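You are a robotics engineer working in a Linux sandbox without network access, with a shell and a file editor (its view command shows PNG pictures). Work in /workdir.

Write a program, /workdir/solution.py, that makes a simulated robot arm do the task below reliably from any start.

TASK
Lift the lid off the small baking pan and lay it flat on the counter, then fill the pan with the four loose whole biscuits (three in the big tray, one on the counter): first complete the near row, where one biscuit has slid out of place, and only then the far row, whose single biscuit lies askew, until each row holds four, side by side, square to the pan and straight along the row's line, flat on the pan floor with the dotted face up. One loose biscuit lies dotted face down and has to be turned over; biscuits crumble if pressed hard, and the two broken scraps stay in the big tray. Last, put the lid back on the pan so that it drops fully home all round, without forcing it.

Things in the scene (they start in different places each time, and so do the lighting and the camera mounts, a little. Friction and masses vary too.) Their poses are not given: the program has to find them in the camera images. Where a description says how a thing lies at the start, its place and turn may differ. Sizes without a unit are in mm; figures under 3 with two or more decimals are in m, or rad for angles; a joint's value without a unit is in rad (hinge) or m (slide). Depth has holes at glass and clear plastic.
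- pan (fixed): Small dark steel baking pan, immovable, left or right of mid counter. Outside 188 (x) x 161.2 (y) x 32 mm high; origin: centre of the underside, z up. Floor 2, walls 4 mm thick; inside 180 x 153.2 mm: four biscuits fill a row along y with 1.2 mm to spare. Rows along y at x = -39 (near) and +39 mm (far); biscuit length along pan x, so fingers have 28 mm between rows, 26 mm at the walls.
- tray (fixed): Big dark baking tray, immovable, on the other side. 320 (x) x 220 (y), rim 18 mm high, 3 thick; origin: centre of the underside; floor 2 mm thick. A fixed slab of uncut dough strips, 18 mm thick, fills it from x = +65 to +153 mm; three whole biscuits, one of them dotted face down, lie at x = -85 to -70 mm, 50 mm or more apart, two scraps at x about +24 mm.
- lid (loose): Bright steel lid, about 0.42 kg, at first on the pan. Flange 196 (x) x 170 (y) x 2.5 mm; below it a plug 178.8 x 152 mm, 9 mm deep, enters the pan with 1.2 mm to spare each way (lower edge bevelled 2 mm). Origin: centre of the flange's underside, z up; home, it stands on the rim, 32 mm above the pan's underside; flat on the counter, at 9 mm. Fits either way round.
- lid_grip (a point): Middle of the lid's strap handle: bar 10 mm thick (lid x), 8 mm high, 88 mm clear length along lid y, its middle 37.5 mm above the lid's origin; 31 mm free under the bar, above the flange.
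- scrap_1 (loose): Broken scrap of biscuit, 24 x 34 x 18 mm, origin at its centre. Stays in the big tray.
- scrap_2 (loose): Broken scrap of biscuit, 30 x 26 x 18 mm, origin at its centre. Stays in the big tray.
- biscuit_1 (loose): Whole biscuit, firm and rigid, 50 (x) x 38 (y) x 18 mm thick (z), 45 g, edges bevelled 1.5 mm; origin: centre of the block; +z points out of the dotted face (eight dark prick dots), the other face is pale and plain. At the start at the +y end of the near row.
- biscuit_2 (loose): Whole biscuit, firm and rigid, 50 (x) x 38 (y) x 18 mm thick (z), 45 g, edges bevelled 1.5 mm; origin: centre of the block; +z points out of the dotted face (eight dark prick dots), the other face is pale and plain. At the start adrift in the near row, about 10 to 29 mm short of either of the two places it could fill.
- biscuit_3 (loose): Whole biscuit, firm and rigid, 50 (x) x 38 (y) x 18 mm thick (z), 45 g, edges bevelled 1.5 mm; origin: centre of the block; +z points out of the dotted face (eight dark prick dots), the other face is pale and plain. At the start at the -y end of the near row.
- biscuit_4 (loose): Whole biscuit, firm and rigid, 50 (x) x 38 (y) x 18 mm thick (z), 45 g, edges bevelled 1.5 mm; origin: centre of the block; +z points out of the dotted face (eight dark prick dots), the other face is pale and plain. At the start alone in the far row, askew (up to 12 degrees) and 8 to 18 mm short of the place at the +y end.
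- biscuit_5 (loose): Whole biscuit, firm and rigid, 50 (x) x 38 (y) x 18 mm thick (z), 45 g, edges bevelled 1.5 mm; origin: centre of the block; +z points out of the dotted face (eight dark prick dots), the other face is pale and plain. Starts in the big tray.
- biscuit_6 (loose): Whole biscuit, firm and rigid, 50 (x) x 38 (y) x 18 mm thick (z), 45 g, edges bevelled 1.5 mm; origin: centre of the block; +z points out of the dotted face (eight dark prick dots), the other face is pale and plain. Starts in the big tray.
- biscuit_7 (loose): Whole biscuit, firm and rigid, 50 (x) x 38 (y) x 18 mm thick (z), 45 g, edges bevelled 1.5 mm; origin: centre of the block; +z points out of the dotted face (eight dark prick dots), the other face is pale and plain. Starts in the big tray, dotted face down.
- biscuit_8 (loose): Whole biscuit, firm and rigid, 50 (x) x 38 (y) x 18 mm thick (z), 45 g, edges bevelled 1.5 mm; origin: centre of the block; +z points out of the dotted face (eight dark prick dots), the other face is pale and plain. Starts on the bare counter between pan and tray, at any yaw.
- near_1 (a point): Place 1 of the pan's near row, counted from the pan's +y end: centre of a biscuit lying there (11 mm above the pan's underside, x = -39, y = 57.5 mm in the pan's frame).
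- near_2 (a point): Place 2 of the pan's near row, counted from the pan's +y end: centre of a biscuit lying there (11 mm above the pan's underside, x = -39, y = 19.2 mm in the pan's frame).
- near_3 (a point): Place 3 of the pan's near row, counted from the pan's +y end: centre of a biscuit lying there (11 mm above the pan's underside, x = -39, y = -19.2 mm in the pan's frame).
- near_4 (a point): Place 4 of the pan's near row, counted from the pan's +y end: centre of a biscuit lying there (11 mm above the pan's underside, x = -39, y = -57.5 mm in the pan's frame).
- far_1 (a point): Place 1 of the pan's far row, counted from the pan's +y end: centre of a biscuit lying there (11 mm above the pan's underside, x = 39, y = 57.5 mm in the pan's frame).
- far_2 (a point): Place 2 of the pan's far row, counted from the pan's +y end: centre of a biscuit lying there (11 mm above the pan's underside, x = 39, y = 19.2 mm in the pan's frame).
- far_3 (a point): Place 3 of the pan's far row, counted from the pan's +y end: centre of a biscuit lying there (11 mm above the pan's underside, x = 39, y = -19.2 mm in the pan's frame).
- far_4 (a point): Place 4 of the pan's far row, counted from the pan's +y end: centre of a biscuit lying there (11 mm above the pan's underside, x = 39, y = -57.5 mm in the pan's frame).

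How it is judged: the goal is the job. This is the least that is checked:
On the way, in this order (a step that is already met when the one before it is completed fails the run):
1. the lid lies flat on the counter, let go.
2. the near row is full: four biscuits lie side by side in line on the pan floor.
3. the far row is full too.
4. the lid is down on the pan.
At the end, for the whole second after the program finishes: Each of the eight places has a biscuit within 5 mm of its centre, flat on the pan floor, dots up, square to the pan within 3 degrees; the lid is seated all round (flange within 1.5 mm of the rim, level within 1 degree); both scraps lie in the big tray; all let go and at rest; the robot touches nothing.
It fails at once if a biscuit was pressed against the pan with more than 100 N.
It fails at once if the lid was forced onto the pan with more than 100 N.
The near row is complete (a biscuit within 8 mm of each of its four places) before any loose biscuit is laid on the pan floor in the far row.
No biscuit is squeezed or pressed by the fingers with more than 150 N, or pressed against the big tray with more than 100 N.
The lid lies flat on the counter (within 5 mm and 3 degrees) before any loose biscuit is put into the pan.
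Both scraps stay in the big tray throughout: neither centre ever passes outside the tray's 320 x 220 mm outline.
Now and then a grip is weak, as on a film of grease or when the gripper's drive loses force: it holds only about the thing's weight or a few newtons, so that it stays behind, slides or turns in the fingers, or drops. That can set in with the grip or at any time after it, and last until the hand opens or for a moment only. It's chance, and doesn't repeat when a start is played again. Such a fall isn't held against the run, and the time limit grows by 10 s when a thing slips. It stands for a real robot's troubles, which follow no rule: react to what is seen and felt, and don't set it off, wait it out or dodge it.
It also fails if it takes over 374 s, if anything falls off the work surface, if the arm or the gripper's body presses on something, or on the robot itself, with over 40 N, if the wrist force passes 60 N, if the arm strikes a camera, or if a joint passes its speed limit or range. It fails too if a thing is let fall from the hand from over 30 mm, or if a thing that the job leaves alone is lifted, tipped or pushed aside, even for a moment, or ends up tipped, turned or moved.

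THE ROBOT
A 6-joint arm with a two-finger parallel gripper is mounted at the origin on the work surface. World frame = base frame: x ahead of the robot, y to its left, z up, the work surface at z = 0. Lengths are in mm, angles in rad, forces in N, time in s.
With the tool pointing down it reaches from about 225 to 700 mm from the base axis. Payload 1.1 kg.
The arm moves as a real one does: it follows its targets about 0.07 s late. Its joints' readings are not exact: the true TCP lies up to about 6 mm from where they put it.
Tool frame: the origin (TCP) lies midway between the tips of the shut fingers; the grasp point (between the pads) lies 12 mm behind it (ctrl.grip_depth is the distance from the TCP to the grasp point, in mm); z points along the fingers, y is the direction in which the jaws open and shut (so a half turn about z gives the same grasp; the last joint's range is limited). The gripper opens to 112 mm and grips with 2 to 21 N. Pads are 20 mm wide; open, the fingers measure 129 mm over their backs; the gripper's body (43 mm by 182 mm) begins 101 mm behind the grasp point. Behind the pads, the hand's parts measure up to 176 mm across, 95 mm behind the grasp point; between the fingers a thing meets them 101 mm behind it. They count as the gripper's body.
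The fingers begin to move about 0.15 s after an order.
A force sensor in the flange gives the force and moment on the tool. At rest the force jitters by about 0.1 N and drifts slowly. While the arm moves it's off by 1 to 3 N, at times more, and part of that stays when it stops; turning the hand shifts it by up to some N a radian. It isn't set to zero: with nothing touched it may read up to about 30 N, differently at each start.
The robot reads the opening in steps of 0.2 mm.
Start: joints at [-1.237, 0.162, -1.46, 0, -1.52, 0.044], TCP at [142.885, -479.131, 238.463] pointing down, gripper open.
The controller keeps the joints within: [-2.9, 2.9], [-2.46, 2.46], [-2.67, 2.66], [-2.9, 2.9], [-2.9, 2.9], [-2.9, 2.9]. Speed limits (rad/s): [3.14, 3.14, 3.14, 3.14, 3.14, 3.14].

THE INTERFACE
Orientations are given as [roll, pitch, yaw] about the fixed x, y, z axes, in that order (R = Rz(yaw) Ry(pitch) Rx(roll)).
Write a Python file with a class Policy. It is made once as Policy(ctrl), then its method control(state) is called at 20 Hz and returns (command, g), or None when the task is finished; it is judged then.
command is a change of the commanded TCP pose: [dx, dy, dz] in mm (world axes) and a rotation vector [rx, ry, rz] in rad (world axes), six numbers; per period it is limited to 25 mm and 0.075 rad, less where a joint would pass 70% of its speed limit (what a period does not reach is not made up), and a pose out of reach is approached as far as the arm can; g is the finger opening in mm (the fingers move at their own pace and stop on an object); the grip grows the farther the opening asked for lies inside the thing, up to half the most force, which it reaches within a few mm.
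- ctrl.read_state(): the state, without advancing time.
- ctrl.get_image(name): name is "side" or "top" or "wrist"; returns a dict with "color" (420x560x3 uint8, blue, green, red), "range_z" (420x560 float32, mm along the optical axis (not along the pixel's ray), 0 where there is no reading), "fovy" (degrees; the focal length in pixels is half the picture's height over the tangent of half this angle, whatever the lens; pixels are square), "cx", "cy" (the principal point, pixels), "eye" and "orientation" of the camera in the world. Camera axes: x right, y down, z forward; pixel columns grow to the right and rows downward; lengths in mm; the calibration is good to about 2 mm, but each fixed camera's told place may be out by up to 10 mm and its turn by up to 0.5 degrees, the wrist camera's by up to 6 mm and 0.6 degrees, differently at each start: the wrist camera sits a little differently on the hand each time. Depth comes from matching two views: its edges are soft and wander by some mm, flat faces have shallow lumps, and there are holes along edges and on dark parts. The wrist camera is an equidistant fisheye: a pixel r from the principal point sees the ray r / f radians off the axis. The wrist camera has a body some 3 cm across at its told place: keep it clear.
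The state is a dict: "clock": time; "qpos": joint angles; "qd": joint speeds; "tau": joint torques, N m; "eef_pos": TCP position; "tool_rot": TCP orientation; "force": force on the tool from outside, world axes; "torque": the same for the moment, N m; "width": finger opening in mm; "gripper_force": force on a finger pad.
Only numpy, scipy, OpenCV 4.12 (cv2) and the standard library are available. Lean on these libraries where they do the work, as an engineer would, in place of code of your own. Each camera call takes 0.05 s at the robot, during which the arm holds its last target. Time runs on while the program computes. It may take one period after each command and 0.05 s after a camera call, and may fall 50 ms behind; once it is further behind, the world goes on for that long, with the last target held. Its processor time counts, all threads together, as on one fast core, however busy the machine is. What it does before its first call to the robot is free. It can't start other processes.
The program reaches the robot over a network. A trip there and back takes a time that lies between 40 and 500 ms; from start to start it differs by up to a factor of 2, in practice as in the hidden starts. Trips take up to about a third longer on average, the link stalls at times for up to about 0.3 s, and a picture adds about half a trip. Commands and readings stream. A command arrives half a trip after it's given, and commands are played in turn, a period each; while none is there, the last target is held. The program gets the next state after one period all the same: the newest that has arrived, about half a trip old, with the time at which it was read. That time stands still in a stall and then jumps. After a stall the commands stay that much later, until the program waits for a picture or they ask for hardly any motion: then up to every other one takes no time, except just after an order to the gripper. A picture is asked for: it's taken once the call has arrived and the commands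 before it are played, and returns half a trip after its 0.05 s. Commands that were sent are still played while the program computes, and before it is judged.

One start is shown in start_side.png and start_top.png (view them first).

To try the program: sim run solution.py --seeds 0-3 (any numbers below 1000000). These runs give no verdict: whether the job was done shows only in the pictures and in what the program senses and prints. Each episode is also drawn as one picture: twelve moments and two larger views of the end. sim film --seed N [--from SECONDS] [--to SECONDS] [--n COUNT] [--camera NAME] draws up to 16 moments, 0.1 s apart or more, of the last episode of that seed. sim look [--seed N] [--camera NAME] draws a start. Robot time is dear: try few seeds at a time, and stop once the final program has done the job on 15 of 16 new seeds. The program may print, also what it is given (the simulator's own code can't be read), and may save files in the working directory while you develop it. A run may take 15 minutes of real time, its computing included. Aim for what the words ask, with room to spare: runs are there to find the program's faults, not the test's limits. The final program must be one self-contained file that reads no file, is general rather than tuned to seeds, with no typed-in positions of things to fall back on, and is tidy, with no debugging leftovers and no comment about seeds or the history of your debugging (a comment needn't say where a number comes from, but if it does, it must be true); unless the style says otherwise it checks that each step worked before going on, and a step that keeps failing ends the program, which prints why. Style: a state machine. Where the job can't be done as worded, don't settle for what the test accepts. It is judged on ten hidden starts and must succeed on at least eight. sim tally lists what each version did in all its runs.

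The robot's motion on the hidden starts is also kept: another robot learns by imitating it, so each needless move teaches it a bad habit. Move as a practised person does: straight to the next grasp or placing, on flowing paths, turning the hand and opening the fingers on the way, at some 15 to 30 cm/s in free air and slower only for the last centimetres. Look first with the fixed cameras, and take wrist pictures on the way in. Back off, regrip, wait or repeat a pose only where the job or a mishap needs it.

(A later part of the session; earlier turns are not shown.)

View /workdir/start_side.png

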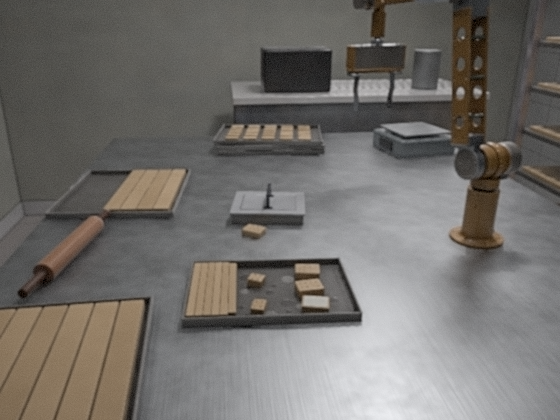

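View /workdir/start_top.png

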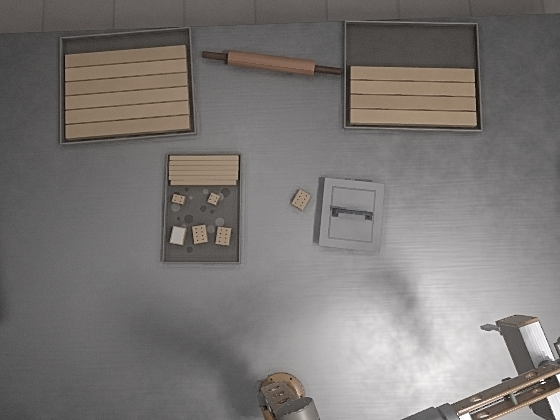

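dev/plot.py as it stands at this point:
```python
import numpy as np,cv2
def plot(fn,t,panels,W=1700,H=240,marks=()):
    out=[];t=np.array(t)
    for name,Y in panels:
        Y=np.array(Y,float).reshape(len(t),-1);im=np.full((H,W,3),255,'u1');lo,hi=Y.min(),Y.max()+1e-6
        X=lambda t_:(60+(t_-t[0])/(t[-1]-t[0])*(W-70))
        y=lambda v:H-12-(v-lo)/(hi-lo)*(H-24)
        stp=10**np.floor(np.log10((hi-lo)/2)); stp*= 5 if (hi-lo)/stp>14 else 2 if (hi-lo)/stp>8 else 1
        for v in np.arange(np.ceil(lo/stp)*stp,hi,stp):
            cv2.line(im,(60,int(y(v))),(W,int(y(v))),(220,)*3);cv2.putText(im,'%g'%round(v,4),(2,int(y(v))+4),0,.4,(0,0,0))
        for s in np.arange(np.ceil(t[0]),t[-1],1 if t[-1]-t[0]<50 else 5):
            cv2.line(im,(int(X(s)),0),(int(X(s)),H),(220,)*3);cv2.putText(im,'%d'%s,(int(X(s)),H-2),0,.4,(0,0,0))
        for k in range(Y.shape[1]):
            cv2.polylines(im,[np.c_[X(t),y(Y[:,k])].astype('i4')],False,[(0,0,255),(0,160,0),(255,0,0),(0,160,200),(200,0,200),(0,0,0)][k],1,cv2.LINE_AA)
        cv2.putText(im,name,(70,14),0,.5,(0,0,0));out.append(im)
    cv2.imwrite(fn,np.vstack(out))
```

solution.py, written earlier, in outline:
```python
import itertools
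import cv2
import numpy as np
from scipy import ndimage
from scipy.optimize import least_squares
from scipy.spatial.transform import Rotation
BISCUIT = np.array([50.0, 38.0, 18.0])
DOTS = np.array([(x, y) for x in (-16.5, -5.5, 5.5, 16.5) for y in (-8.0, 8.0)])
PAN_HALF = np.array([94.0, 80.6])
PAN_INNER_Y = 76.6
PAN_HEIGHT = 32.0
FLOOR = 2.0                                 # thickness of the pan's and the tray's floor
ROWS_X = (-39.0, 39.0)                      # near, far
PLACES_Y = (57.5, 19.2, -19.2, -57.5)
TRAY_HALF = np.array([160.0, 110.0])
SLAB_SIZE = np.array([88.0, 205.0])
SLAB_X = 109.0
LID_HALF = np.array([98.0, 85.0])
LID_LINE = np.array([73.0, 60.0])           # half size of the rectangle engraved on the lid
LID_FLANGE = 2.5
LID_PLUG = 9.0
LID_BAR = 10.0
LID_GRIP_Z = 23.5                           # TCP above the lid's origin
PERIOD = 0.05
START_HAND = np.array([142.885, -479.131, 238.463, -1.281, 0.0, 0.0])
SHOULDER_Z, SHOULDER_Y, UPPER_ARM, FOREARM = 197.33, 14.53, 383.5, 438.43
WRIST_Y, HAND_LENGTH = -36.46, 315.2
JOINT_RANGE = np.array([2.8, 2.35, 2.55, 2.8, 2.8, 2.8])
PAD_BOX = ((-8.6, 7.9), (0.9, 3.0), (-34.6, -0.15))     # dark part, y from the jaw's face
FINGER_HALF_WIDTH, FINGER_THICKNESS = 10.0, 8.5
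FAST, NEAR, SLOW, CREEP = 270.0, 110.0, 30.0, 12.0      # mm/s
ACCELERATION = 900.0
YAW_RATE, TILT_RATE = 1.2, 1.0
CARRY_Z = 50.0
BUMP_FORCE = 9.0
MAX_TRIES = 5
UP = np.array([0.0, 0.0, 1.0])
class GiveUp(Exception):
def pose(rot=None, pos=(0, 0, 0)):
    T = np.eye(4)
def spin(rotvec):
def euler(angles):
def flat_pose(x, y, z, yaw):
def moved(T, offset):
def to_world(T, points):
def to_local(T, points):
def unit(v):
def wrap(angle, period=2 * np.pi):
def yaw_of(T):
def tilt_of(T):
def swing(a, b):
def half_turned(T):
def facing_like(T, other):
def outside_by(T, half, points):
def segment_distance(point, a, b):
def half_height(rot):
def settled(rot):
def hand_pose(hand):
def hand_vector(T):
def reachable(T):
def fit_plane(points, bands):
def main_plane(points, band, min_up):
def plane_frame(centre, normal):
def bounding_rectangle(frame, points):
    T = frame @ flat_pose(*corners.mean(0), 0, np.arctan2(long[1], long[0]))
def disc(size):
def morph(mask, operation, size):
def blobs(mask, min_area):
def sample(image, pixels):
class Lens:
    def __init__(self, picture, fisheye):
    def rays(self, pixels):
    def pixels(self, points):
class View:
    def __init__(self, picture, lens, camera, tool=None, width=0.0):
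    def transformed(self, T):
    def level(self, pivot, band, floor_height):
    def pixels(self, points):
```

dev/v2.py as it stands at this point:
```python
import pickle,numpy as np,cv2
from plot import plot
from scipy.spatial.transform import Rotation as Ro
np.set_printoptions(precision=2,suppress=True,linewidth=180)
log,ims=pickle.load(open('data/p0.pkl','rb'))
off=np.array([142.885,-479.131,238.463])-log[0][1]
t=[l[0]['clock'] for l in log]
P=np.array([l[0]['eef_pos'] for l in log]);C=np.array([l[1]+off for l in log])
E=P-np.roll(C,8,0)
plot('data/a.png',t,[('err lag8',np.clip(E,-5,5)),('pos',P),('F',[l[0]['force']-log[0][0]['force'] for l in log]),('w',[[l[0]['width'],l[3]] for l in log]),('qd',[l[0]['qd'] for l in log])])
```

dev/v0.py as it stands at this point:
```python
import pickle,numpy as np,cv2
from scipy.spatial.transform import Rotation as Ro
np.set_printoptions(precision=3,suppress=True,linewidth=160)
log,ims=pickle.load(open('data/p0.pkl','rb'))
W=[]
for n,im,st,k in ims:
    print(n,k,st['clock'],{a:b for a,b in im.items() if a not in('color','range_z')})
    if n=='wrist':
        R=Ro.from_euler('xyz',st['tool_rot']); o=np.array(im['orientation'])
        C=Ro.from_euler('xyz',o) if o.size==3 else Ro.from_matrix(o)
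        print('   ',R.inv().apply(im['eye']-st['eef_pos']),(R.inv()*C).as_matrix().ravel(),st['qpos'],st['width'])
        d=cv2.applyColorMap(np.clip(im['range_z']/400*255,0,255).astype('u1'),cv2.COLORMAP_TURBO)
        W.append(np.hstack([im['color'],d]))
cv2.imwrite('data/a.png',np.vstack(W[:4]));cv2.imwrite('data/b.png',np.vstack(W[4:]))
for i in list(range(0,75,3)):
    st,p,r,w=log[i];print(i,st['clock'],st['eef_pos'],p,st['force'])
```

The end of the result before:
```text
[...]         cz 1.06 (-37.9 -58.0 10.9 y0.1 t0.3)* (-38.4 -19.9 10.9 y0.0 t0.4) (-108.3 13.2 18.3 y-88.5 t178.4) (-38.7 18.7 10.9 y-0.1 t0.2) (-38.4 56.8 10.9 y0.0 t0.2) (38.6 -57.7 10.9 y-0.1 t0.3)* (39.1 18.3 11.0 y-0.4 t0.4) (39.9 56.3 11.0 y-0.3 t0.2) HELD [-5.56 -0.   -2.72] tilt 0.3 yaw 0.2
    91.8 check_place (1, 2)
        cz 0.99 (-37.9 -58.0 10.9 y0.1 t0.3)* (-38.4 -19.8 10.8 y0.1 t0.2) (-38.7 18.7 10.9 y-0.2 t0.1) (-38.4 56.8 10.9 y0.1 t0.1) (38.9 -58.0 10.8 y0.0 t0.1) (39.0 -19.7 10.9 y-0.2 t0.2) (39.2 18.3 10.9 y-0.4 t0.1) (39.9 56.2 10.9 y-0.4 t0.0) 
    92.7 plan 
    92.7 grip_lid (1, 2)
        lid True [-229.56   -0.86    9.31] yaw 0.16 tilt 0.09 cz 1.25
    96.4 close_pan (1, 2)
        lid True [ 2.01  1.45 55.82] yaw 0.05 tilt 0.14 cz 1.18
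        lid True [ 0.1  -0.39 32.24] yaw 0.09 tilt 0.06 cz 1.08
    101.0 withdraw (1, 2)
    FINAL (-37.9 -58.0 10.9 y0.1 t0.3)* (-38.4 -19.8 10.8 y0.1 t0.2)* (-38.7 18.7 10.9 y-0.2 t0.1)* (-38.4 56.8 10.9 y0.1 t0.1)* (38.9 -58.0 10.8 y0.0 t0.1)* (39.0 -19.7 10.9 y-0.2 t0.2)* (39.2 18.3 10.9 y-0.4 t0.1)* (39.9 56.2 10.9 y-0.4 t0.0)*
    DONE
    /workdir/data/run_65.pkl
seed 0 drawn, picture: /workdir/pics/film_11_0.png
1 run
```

View /workdir/pics/film_11_0.png

```bash
cd /workdir; cat > dev/show.py <<'E'
import sys,pickle;sys.path.insert(0,'/workdir')
from solution import *
from plot import plot
np.set_printoptions(precision=2,suppress=True,linewidth=180)
def load(n):
    log,ims,mount=pickle.load(open(f'/workdir/data/run_{n}.pkl','rb'));W=[i for i in ims if 'camera' in i]
    return log,W,Lens(W[0]['im'],True)
def view(i,lens): return View(i['im'],lens,i['camera'],i['tool'],i['width'])
def box(I,v,T,size,col):
    C=np.array(list(itertools.product((-.5,.5),repeat=3)))*size;p=v.pixels(to_world(T,C)).round().astype(int)
    for a in range(8):
        for b in(1,2,4):
            if not a&b:cv2.line(I,tuple(p[a]),tuple(p[a|b]),(255,0,0) if a&1 and b!=1 else col)
if __name__=='__main__':
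    log,W,lens=load(sys.argv[1]);t0,t1=map(float,sys.argv[2:4]);O=[]
    for i in W:
        if t0<=i['t']<=t1:
            v=view(i,lens);I=i['im']['color'].copy()
            for T in find_biscuits(v):box(I,v,T,BISCUIT,(0,0,255))
            cv2.putText(I,'%.1f %s'%(i['t'],i['step']),(5,410),0,.6,(0,255,255));O.append(I)
    O=O[:12];O+=[O[0]*0]*(-len(O)%3)
    cv2.imwrite('data/a.png',np.vstack([np.hstack(O[i:i+3]) for i in range(0,len(O),3)]))
    L=[l for l in log if t0<=l[0]['clock']<=t1];P=np.array([l[0]['eef_pos'] for l in L]);t=[l[0]['clock'] for l in L]
    plot('data/b.png',t,[('z',np.minimum([[l[0]['eef_pos'][2],l[1][2]] for l in L],110)),('xy',P[:,:2]-P[:,:2].mean(0)),('F',[l[0]['force']-L[0][0]['force'] for l in L]),('w',[[l[0]['width'],l[2],l[0]['gripper_force']] for l in L]),('qd',[l[0]['qd'] for l in L])])
E
python3 dev/show.py 65 0 36
```

View /workdir/data/a.png

View /workdir/data/b.png

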